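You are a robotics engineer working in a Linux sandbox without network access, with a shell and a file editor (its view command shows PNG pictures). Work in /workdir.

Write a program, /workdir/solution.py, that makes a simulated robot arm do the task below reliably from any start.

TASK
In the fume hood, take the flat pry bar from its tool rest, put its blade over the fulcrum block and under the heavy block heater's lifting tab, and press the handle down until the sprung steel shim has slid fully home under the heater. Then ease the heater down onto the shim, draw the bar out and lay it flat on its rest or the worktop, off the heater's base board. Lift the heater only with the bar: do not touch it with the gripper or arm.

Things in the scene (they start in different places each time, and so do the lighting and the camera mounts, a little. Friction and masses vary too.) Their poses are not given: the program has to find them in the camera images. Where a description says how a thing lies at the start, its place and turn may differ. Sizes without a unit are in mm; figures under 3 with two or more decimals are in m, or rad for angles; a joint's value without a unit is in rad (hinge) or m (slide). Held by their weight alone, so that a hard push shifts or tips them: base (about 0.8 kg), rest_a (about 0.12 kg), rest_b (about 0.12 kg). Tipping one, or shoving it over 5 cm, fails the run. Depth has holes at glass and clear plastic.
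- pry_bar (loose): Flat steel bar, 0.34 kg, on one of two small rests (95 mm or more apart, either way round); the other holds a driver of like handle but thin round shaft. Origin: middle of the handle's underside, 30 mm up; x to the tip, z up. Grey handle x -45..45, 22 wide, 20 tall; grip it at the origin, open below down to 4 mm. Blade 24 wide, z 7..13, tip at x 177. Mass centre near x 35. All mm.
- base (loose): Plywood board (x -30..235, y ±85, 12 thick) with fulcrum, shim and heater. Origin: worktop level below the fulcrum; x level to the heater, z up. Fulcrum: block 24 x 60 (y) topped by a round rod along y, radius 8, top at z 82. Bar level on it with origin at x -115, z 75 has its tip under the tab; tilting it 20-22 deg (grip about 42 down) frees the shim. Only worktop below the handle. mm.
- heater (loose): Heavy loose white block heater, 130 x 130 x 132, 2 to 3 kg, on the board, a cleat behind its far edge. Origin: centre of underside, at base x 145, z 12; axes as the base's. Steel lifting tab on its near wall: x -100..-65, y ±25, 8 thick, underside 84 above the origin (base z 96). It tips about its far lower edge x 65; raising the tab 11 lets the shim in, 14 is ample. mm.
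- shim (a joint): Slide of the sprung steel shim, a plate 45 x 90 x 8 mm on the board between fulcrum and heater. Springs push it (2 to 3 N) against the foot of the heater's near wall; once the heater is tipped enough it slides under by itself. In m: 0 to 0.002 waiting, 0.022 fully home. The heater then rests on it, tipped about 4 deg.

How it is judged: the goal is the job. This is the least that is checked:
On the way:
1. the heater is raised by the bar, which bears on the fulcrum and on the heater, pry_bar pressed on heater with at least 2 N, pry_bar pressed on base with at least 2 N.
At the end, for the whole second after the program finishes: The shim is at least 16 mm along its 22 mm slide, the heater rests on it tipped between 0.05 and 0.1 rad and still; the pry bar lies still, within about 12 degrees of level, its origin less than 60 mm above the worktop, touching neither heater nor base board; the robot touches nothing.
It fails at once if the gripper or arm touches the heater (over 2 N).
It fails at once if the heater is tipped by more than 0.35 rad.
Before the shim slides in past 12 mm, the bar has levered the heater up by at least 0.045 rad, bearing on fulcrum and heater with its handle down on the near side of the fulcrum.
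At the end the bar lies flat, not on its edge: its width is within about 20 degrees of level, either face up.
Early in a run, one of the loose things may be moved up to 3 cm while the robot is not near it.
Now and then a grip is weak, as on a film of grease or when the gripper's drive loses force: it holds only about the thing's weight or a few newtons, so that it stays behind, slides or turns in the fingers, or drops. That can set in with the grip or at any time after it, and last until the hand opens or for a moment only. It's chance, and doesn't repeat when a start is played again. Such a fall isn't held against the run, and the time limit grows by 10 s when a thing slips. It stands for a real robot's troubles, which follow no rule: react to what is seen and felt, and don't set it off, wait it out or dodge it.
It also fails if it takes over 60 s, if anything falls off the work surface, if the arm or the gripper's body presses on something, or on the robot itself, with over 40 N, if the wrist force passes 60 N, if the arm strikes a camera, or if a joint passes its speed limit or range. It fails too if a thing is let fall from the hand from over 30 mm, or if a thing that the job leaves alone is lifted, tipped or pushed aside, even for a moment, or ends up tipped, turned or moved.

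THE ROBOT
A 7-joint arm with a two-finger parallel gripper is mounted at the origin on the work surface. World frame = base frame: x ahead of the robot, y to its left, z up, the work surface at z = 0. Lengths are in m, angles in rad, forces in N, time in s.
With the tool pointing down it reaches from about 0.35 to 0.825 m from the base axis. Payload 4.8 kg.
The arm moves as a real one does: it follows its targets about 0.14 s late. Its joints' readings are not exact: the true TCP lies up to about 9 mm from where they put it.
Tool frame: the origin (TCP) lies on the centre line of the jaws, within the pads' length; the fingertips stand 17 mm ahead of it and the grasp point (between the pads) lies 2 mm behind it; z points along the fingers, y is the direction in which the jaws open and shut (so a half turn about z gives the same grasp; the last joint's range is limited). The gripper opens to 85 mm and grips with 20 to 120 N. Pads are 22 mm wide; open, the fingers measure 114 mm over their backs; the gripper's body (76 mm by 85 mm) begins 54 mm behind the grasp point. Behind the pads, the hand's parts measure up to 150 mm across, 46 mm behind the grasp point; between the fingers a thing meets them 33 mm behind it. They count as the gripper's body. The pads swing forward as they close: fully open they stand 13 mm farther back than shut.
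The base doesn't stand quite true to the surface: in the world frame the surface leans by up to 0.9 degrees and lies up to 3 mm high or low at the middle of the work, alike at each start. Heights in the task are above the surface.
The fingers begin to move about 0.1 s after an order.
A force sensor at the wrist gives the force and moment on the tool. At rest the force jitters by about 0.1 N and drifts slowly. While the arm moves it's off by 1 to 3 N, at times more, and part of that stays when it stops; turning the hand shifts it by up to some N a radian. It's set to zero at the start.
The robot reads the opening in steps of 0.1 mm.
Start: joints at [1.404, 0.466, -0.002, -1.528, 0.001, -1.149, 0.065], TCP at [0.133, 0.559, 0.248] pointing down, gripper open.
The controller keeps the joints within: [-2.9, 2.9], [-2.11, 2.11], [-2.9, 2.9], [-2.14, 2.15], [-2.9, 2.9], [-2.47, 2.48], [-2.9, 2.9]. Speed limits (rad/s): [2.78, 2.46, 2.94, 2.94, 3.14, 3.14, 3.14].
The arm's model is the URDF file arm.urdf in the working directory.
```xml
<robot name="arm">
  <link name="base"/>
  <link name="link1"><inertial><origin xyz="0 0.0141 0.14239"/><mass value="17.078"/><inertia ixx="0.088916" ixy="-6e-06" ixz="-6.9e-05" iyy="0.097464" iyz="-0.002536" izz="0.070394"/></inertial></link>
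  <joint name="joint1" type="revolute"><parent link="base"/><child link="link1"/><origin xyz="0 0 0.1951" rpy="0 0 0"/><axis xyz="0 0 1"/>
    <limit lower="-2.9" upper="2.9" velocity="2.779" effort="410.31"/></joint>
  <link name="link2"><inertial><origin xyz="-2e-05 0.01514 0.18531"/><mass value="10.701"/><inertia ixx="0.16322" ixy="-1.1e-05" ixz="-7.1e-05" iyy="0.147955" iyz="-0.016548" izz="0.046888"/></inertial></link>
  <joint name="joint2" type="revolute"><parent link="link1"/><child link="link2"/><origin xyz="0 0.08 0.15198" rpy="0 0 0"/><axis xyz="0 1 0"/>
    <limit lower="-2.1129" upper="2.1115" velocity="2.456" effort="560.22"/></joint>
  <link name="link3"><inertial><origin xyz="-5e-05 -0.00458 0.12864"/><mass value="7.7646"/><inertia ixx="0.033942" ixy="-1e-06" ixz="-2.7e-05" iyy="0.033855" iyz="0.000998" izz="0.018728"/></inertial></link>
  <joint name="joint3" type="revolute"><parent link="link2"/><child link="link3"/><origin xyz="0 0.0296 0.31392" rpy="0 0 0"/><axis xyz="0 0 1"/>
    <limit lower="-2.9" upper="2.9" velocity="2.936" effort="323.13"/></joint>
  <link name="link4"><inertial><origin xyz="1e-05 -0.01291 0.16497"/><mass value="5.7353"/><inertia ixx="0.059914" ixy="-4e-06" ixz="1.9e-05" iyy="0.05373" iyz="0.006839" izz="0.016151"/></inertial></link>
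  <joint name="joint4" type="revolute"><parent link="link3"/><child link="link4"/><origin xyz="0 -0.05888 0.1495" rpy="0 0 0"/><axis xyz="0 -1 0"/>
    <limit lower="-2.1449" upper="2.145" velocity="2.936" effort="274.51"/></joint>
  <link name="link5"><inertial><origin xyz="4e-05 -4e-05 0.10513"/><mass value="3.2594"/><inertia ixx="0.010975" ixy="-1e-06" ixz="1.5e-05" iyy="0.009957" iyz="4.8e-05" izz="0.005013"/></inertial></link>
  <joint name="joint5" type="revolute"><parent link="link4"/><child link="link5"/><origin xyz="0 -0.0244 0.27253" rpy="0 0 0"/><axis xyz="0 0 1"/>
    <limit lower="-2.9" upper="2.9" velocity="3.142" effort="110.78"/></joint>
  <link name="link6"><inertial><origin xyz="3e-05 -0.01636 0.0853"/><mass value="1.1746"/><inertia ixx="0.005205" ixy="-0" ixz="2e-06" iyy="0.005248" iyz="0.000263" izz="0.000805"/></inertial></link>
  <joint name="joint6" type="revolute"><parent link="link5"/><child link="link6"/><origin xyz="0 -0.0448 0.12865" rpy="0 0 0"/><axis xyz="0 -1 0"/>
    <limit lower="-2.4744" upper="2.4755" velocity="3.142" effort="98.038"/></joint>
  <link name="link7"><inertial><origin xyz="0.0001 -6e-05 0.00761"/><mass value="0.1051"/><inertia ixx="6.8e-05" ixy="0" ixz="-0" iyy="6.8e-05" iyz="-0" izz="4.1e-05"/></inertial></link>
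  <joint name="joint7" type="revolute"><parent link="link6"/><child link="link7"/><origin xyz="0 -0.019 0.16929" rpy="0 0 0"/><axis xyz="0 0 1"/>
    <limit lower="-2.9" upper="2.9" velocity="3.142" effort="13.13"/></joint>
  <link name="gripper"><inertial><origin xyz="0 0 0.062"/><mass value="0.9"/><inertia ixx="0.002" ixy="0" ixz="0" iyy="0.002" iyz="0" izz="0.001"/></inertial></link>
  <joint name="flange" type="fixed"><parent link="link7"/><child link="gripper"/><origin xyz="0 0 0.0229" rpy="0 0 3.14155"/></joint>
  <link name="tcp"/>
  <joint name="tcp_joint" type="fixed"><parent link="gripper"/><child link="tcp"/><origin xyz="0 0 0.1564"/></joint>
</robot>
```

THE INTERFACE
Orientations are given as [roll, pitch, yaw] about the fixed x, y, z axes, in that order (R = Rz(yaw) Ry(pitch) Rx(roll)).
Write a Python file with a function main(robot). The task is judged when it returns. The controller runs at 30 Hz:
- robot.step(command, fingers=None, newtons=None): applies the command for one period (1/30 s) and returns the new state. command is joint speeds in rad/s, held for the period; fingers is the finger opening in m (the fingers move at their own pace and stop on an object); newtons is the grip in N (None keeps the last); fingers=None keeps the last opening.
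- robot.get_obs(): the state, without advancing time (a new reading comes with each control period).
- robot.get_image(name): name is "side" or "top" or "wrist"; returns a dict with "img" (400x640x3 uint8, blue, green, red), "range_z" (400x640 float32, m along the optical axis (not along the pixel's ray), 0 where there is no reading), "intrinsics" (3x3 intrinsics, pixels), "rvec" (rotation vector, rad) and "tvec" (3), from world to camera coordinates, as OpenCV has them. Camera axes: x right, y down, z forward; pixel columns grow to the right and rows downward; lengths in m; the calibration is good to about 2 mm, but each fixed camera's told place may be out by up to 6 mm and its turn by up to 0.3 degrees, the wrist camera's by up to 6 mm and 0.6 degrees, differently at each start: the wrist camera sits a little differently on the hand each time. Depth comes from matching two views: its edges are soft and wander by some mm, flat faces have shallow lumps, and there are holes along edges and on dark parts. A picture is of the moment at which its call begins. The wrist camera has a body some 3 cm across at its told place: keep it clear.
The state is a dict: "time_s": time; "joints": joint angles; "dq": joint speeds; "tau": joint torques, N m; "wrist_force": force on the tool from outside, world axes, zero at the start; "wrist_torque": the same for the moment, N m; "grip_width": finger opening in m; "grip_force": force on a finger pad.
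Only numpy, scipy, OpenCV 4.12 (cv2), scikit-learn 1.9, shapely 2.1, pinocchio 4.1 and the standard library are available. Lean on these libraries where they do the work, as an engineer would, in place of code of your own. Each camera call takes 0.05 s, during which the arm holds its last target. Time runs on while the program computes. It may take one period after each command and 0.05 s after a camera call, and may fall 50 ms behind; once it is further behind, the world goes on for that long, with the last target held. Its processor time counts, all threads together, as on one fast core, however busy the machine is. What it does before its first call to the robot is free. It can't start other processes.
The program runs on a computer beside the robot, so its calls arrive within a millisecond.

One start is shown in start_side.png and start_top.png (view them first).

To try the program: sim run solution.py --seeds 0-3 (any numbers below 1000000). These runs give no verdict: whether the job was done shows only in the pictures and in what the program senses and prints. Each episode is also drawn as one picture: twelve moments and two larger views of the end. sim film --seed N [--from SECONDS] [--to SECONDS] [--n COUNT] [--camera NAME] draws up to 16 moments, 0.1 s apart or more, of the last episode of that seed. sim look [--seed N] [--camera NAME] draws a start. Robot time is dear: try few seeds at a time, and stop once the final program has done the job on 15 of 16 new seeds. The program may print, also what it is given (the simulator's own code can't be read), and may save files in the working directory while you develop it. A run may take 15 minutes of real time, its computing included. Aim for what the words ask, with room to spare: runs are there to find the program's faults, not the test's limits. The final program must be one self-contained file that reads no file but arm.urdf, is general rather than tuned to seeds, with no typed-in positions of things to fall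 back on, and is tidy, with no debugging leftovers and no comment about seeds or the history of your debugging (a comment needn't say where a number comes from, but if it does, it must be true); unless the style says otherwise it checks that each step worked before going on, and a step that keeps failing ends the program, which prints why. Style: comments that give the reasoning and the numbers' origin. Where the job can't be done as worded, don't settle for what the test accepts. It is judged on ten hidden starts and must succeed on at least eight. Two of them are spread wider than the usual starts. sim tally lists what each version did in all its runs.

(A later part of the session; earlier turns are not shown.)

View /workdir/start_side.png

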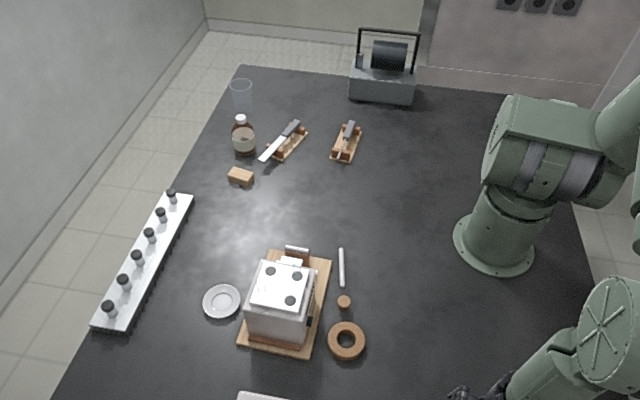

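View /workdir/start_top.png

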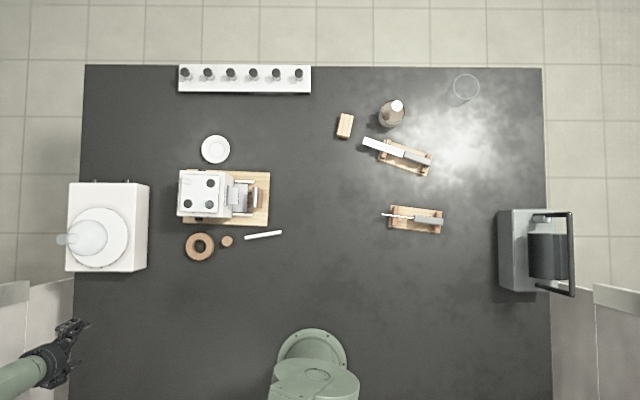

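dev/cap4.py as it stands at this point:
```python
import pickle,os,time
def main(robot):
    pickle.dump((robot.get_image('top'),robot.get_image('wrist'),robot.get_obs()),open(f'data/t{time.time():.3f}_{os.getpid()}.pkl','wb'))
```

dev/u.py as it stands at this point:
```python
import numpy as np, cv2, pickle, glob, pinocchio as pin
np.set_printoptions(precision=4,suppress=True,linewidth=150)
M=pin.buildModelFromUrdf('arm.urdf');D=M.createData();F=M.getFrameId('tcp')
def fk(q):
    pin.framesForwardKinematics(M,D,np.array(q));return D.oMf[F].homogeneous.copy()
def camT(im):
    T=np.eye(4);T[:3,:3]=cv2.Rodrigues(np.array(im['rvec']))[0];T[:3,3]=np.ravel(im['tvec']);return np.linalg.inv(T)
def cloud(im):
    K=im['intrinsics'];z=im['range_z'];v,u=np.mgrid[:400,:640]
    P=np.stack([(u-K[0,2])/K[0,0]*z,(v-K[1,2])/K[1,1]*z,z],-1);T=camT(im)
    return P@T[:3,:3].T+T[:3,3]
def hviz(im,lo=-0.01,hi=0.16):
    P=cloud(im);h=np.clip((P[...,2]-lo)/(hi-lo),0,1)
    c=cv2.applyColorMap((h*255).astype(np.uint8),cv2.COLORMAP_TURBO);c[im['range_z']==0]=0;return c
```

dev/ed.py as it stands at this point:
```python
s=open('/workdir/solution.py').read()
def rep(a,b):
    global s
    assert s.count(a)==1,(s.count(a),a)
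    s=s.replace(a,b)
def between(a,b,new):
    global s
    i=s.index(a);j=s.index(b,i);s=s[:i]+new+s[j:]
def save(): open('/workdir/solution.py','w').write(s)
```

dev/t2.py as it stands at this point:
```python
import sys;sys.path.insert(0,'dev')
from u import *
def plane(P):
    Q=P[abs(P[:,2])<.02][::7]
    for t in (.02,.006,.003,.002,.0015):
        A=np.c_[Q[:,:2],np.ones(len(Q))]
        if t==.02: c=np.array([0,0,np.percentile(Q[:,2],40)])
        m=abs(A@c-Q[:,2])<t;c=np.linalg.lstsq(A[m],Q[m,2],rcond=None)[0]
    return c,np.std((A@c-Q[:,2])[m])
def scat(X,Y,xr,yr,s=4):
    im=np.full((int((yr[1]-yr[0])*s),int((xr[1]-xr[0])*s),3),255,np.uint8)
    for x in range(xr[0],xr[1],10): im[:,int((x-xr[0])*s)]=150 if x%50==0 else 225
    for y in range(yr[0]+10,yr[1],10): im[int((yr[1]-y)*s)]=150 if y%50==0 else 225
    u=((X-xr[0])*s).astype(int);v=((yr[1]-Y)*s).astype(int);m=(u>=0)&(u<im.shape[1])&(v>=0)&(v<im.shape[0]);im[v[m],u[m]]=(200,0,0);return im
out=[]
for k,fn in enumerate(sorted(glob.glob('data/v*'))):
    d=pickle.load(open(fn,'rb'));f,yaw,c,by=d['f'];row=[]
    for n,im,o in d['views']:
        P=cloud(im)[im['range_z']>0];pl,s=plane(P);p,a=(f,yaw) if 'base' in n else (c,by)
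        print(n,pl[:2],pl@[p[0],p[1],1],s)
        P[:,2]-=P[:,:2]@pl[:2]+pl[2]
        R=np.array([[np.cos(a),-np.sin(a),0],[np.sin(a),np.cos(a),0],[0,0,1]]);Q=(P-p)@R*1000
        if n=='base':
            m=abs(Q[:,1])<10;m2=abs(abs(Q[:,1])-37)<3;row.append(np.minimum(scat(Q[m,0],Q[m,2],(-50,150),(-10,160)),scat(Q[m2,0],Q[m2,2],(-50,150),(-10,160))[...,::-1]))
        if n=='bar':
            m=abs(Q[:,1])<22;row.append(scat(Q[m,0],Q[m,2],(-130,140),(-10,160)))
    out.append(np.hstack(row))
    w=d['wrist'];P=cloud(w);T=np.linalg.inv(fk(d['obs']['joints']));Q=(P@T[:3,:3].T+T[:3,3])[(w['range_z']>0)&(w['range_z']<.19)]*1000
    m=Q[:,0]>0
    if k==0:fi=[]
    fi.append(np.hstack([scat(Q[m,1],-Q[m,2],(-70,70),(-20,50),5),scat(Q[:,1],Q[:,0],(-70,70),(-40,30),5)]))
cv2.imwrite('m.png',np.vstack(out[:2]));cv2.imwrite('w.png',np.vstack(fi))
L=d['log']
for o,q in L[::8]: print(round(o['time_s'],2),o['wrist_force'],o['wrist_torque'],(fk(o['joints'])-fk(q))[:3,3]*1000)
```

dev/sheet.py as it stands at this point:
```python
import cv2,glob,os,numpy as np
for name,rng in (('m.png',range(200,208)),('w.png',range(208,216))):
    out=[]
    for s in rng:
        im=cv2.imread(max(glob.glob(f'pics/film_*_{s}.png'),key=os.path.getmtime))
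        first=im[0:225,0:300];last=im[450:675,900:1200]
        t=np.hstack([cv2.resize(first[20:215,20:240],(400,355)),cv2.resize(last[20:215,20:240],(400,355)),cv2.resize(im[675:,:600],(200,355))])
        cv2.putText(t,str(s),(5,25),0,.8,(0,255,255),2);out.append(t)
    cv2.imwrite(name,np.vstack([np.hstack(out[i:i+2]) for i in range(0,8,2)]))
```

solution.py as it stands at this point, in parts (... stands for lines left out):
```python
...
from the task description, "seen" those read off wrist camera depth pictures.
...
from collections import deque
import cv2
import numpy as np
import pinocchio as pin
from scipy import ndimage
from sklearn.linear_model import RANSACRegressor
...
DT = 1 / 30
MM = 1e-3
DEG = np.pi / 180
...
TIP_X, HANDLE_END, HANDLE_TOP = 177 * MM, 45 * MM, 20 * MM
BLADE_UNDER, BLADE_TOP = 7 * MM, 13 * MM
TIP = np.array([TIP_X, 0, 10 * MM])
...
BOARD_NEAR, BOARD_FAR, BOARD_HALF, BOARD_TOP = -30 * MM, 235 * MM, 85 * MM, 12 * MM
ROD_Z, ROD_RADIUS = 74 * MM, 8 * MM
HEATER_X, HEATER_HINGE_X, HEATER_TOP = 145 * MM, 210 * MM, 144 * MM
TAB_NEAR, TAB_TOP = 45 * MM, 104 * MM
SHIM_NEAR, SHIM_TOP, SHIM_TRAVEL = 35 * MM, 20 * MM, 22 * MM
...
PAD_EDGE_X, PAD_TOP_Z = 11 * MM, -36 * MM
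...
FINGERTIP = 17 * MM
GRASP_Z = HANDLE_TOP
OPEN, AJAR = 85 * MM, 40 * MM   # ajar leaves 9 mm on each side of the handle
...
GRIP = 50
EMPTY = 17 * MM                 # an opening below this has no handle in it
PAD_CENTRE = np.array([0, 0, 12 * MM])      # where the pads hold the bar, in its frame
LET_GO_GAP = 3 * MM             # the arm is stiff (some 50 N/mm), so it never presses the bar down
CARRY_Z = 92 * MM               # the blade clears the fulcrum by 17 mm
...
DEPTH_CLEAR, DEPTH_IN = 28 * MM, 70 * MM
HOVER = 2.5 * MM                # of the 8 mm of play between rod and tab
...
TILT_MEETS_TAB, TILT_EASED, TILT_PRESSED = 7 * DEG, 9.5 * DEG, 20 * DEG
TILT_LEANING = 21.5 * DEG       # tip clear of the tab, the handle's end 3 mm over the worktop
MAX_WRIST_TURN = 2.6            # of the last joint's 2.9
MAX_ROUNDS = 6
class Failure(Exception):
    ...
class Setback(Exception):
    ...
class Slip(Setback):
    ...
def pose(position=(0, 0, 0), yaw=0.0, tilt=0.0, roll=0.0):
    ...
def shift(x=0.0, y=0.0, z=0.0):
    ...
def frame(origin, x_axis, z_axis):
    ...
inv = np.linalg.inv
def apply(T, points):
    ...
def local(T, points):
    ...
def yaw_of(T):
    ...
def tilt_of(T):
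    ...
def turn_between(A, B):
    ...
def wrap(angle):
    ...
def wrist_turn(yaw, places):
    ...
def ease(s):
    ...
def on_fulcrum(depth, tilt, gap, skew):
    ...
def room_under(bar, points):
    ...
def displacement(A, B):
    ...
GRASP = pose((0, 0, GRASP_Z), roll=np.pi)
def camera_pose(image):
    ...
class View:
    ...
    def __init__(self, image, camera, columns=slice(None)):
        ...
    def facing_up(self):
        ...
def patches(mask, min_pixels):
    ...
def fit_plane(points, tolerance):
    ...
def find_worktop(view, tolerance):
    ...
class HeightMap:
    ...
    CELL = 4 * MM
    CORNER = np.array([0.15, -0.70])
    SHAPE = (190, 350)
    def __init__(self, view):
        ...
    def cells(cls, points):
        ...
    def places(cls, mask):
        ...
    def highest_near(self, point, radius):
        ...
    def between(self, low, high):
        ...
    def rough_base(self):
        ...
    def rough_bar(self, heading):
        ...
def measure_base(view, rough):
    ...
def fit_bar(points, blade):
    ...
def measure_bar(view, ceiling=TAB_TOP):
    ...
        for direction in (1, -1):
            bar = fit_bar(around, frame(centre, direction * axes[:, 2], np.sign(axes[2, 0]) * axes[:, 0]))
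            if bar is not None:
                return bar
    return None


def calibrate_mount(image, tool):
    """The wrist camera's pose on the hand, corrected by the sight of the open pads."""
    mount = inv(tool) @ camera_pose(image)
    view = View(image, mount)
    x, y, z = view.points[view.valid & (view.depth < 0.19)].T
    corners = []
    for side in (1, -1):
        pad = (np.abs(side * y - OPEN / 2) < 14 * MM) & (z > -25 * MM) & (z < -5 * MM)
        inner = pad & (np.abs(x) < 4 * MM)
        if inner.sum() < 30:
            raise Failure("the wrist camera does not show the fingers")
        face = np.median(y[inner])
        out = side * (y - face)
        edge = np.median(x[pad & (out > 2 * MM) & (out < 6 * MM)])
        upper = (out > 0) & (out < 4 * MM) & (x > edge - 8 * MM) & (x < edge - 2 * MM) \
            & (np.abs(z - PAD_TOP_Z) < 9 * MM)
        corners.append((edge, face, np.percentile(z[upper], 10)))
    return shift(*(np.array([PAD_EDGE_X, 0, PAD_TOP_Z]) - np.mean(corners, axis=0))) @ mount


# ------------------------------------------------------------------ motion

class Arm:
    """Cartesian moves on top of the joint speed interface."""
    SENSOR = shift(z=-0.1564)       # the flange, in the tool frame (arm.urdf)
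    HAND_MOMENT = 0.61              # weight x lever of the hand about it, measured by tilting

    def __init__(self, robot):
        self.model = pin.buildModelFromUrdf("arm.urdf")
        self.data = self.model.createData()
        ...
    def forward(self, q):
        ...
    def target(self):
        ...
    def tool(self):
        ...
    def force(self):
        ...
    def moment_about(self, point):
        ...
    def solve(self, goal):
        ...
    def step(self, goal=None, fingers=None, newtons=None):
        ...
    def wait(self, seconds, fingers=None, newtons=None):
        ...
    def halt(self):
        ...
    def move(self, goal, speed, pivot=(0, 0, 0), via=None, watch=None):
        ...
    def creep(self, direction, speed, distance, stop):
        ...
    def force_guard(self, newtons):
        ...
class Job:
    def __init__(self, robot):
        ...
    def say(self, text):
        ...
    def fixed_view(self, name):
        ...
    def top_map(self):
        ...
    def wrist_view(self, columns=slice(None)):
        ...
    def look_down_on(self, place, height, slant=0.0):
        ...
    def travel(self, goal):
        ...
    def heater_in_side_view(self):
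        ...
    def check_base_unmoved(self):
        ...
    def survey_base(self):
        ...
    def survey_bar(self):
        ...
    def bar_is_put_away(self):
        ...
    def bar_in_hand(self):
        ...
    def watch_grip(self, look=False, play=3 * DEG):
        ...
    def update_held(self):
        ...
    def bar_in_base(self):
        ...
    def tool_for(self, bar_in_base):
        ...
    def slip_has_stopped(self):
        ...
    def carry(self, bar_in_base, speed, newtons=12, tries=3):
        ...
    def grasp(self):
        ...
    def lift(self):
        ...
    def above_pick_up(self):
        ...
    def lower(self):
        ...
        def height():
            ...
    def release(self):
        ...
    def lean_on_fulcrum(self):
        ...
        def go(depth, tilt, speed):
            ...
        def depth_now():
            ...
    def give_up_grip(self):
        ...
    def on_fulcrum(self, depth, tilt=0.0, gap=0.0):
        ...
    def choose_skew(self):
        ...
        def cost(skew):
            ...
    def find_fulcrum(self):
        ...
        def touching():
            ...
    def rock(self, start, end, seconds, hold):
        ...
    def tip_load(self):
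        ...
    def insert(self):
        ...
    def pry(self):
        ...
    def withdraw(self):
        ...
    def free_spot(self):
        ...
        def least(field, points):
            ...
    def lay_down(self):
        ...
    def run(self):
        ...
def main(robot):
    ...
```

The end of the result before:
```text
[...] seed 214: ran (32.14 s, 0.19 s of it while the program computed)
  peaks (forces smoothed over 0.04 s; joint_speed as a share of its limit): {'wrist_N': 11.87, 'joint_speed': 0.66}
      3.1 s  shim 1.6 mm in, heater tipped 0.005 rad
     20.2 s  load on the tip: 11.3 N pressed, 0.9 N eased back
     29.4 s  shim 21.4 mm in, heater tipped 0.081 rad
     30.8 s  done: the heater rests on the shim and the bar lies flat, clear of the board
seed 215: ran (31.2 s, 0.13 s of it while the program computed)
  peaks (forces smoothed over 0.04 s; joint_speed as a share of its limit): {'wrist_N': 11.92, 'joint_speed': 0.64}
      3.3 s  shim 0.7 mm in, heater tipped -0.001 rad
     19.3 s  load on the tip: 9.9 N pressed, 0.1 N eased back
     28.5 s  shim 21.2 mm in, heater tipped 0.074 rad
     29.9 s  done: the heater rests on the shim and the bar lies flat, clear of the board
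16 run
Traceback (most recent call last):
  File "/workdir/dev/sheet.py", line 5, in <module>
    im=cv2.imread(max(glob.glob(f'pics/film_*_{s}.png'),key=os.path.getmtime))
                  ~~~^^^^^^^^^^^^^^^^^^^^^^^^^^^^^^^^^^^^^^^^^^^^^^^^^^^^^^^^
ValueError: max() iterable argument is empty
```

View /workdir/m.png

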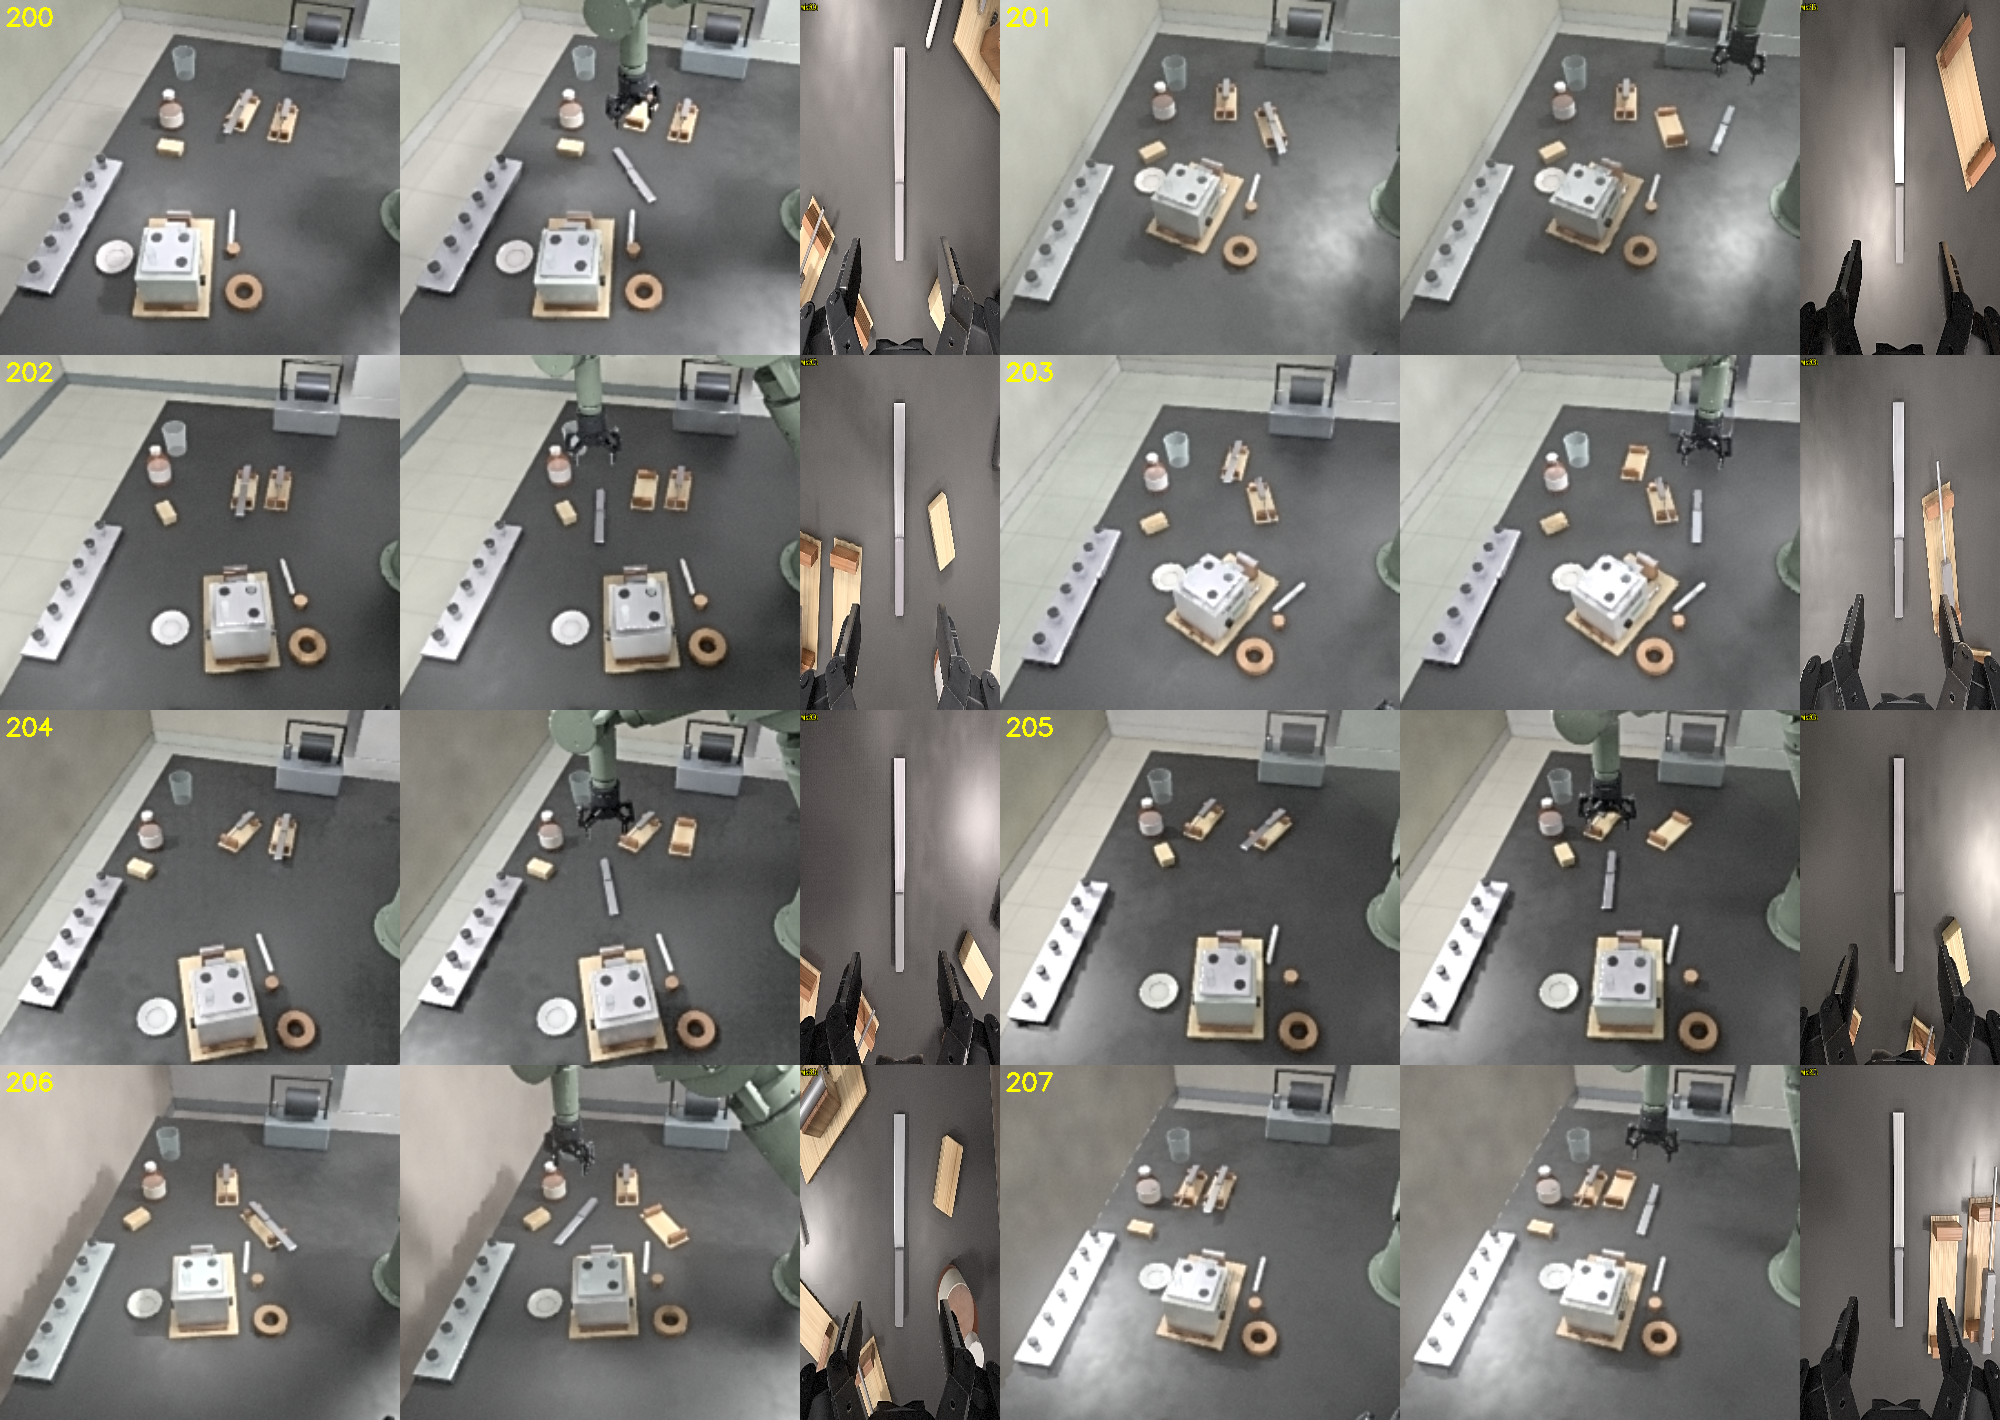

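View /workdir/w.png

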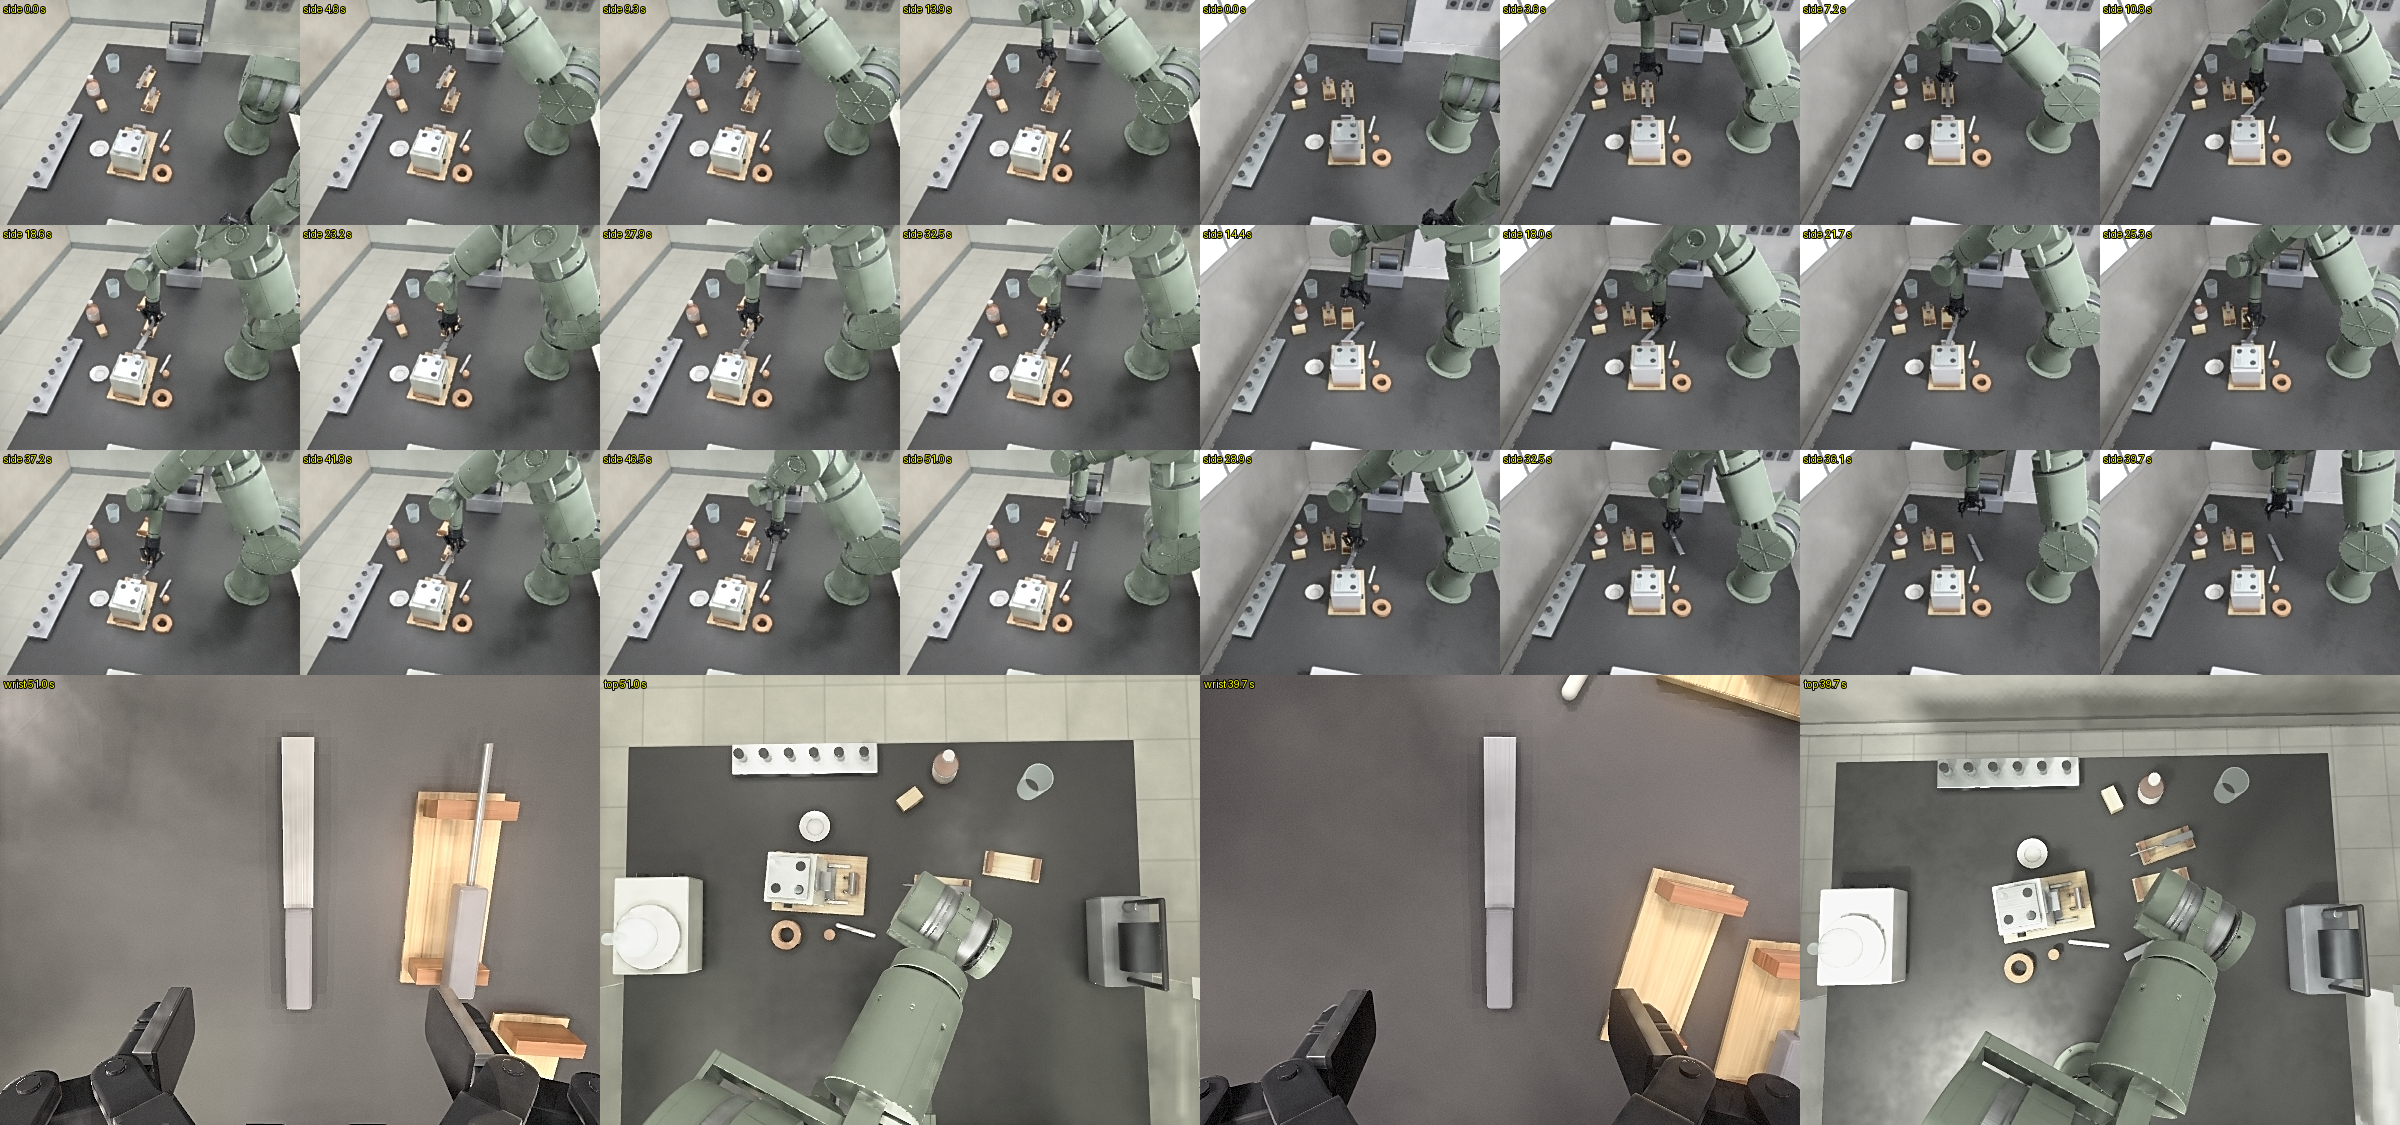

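```bash
cd /workdir; sed -i 's/range(208,216)/(208,209,210,211,213,214,215,215)/' dev/sheet.py; python dev/sheet.py; sim run dev/cap4.py --seeds 212 | tail -1; python - <<'E'
import sys;sys.path[:0]=['dev','.']
from u import *
import solution as S
exec(open('dev/t2.py').read().split('out=[]')[0].split('from u import *')[1])
top,w,o=pickle.load(open(sorted(glob.glob('data/t*'))[-1],'rb'));T=fk(o['joints']);m=np.linalg.inv(T)@camT(w)
v=S.View(w,m);Q=v.points[v.valid&(v.depth<.19)]*1000;k=(Q[:,0]>0)&(Q[:,0]<12)
a=np.hstack([scat(Q[k,1],-Q[k,2],(-70,70),(-20,60),5),scat(Q[:,1],Q[:,0],(-70,70),(-40,40),5)])
cv2.imwrite('m.png',np.vstack([cv2.resize(np.hstack([w['img'],hviz(w,.2,.35)]),(1400,437)),a]))
E
```

View /workdir/m.png

View /workdir/w.png

```text
1 run
```

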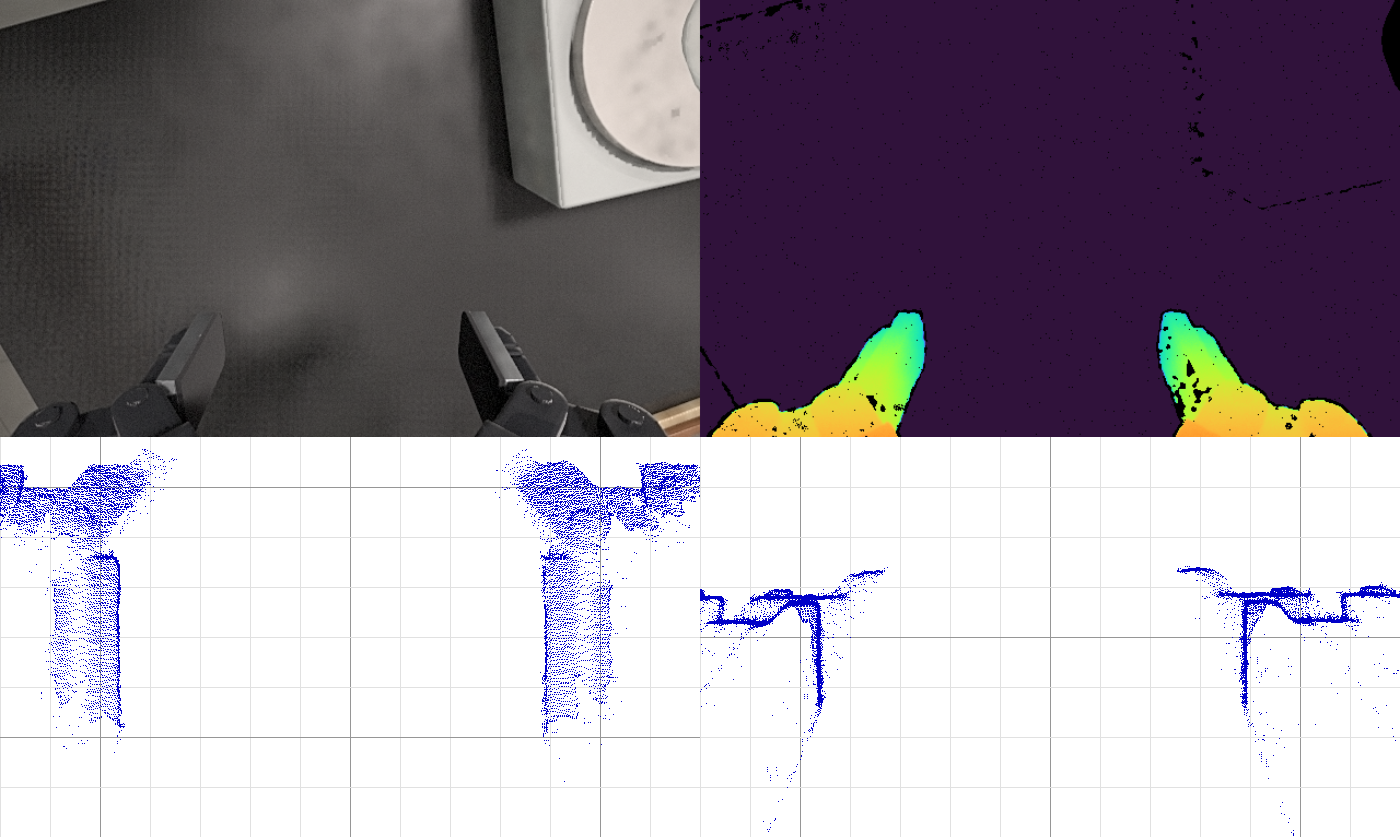

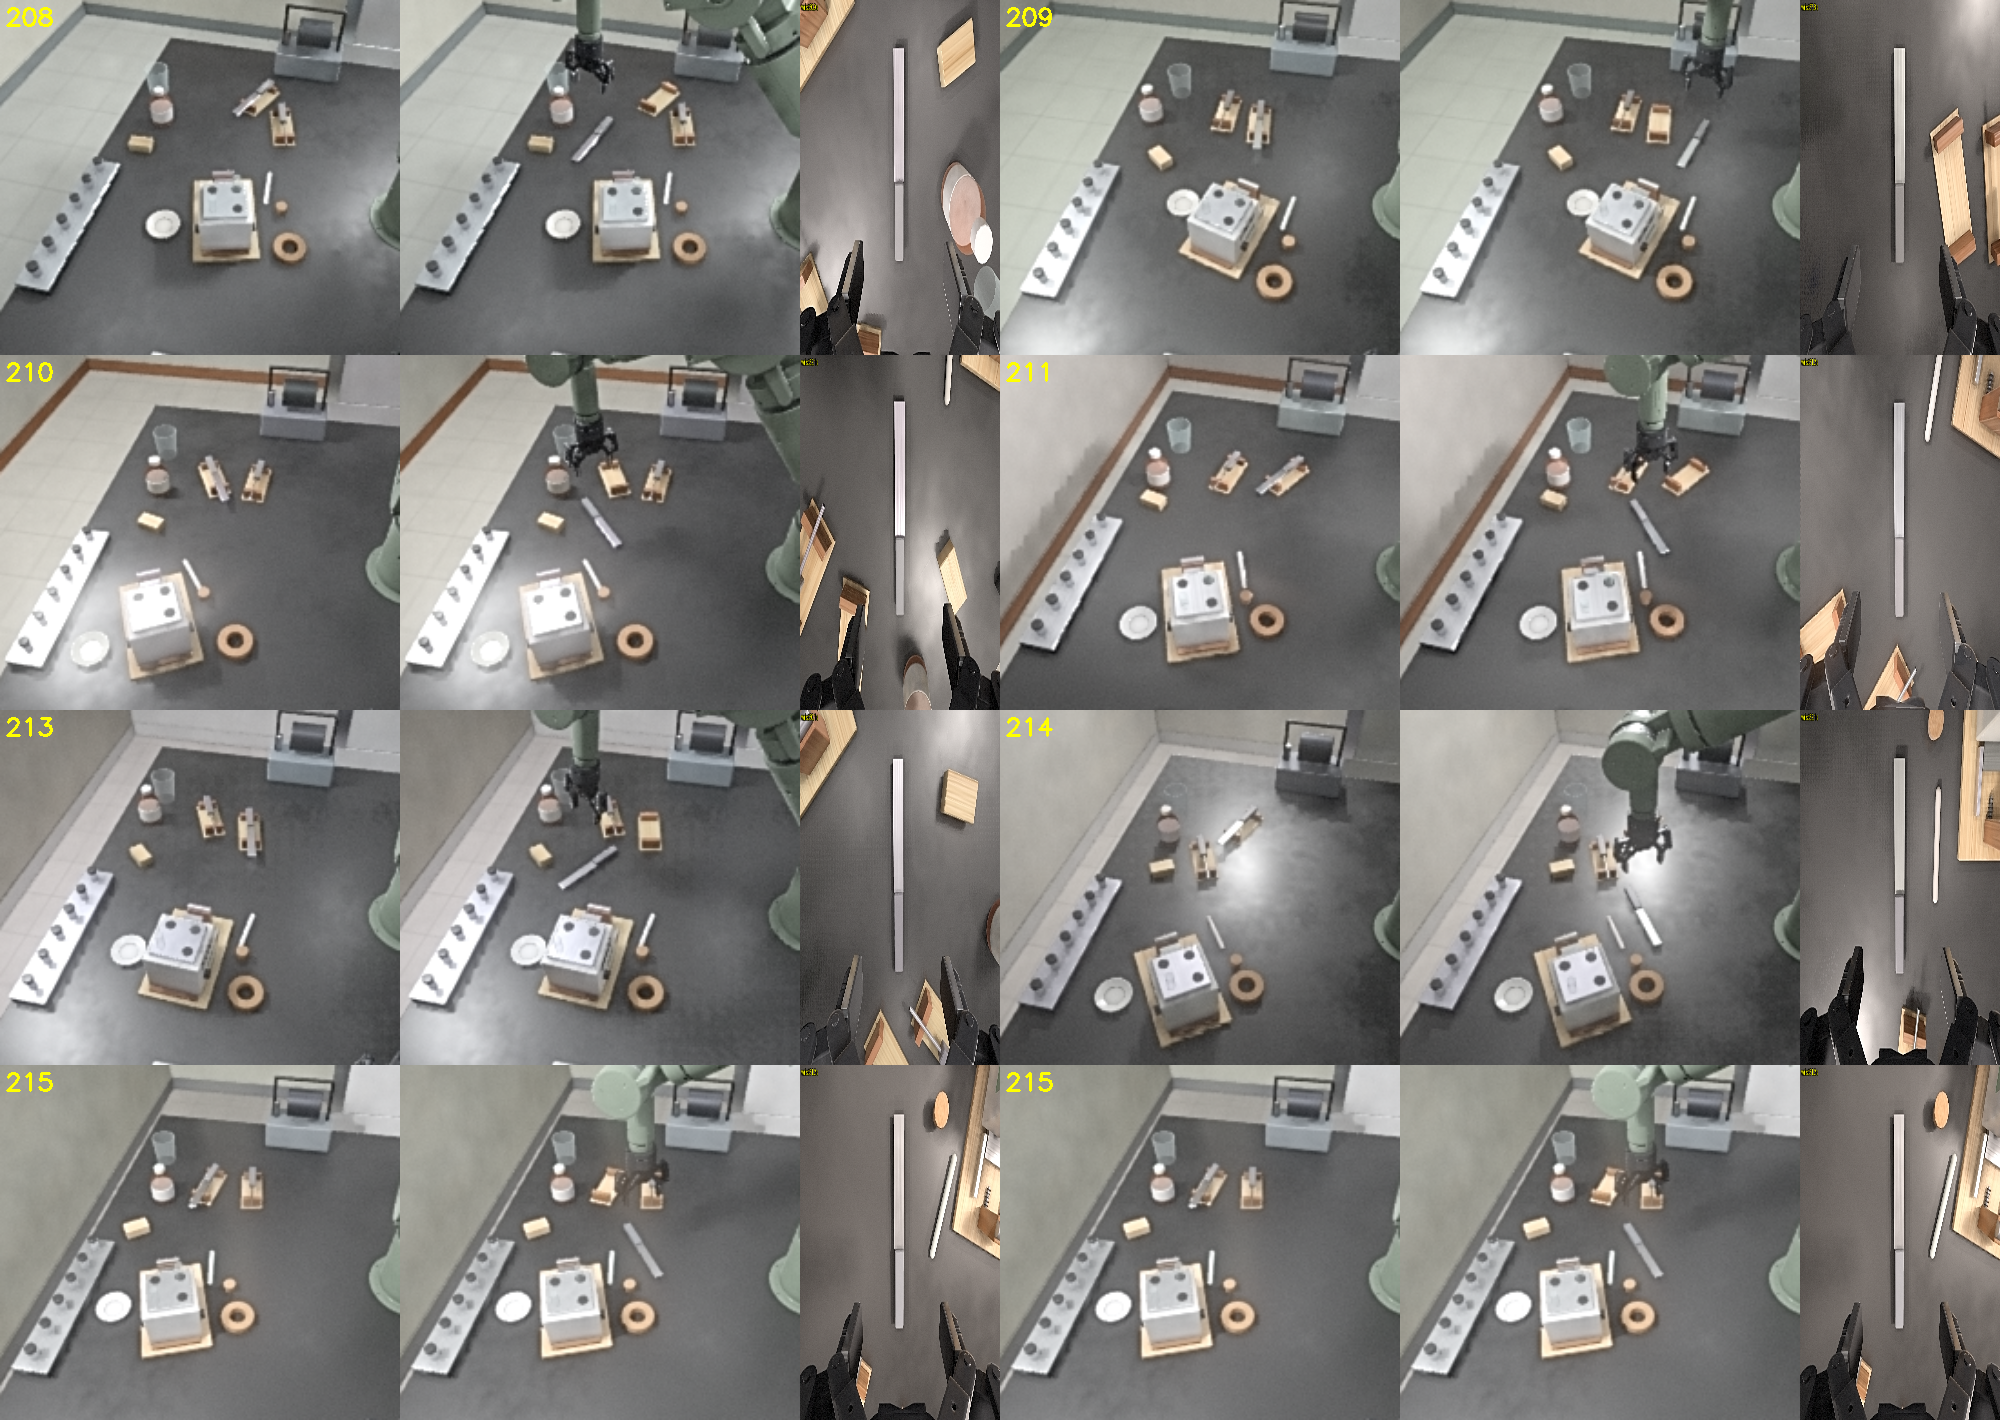

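```bash
cd /workdir; cp solution.py dev/v2.py; python - <<'E'
import sys;sys.path.insert(0,'dev')
from ed import *
between('def calibrate_mount','# ------------------------------------------------------------------ motion','''def calibrate_mount(image, tool):
    """The wrist camera's pose on the hand, corrected by the sight of the open pads."""
    def percentile(values, share):
        if len(values) < 10:
            raise Failure("the wrist camera does not show the finger pads")
        return np.percentile(values, share)

    mount = inv(tool) @ camera_pose(image)
    view = View(image, mount)
    x, y, z = view.points[view.valid & (view.depth < 0.19)].T
    corners = []
    for side in (1, -1):
        finger = (np.abs(side * y - OPEN / 2) < 14 * MM) & (z > -25 * MM) & (z < -5 * MM)
        # The gripping face is the finger's innermost surface, but for a few stray edge pixels.
        innermost = percentile(side * y[finger], 8)
        face = percentile(y[finger & (np.abs(side * y - innermost) < 1.2 * MM)], 50)
        out = side * (y - face)
        edge = percentile(x[finger & (out > 2 * MM) & (out < 6 * MM)], 50)
        upper = (out > 0) & (out < 4 * MM) & (x > edge - 8 * MM) & (x < edge - 2 * MM) \\
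            & (np.abs(z - PAD_TOP_Z) < 9 * MM)
        corners.append((edge, face, percentile(z[upper], 10)))
    return shift(*(np.array([PAD_EDGE_X, 0, PAD_TOP_Z]) - np.mean(corners, axis=0))) @ mount


''')
save()
E
python - <<'E'
import sys;sys.path[:0]=['dev','.']
from u import *
import solution as S, v2
np.set_printoptions(precision=1)
items=[pickle.load(open(f,'rb'))[1:] for f in sorted(glob.glob('data/t*'))]+[(d['wrist'],d['obs']) for d in (pickle.load(open(f,'rb')) for f in glob.glob('data/v*'))]
rng=np.random.default_rng(0);worst=0;orig=np.percentile;cnt=[]
def pc(v,q): cnt.append(len(v));return orig(v,q)
for w,o in items:
    T=fk(o['joints']);m0=np.linalg.inv(T)@camT(w);np.percentile=pc;n=S.calibrate_mount(w,T);np.percentile=orig
    try: d=(n-v2.calibrate_mount(w,T))[:3,3]*1000
    except IndexError: d='old crashed'
    # pretend the told mount were off by any amount up to 8 mm from the truth
    e=0
    for _ in range(20):
        off=rng.normal(size=3);off*=.008/np.linalg.norm(off)
        T2=T@S.shift(*-((n-m0)[:3,3]+off));e=max(e,np.abs((S.calibrate_mount(w,T2)-n)[:3,3]).max()*1000)
    print((n-m0)[:3,3]*1000,d,round(e,1))
print(min(cnt))
E
```

```text
[-3.3  0.7  2.5] [0.  0.  0.1] 1.3
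[ 1.1 -1.2  0.5] [ 0.  -0.   0.2] 0.5
[-0.9 -2.5  1.6] [-0.  -0.   0.1] 1.3
[-2.3  5.6  3.1] [-0.  -0.1 -0. ] 0.4
[1.8 1.4 2.2] [0. 0. 0.] 0.6
[ 2.1 -0.6  3.4] [-0. -0. -0.] 0.6
[-4.8  1.3  2.3] [0.  0.  0.1] 0.4
[ 0.4  3.5 -0.6] [-0.  -0.  -0.1] 1.0
[-3.1  0.3  1. ] [-0. -0.  0.] 1.3
[ 0.9 -0.4 -2.2] [ 0.   0.1 -0. ] 2.1
[-1.4 -0.   1.6] [-0.   0.1 -0.1] 0.5
[-0.2 -0.1  4.3] [ 0. -0.  0.] 0.6
[1.5 3.9 0.1] [-0.   0.  -0.1] 1.4
[-5.8  4.7 -3. ] [ 0.  -0.1  0.1] 0.6
[3.1 1.5 1.3] [-0.   0.1 -0.2] 1.4
[-1.1 -3.1 -2.7] [-0.  0. -0.] 0.6
[ 2.2  0.1 -2.5] [ 0. -0. -0.] 1.4
[ 2.2 -0.2  1.9] [-0.  -0.  -0.1] 1.0
[-3.5  3.1 -2.9] [0.  0.  0.1] 1.4
[-4.4 -3.7 -0.4] [0. 0. 0.] 0.5
[-6.3  0.1 -2.5] [ 0.  -0.1  0. ] 1.2
[ 2.5  2.8 -0. ] [-0. -0. -0.] 1.6
[-1.8  1.1  1.7] [-0. -0.  0.] 0.6
[ 2.5 -1.  -4.2] [ 0.  -0.   0.1] 1.8
[4.1 3.6 1.3] [ 0.   0.1 -0. ] 0.5
[-1.6  0.1  1.8] [-0.  0.  0.] 0.6
[0.6 4.2 0.9] [-0.  -0.   0.1] 1.3
[ 2.2 -1.7  0.8] [ 0. -0.  0.] 0.9
[ 3.1 -0.3 -1.4] [-0.   0.1 -0.2] 0.9
122
```

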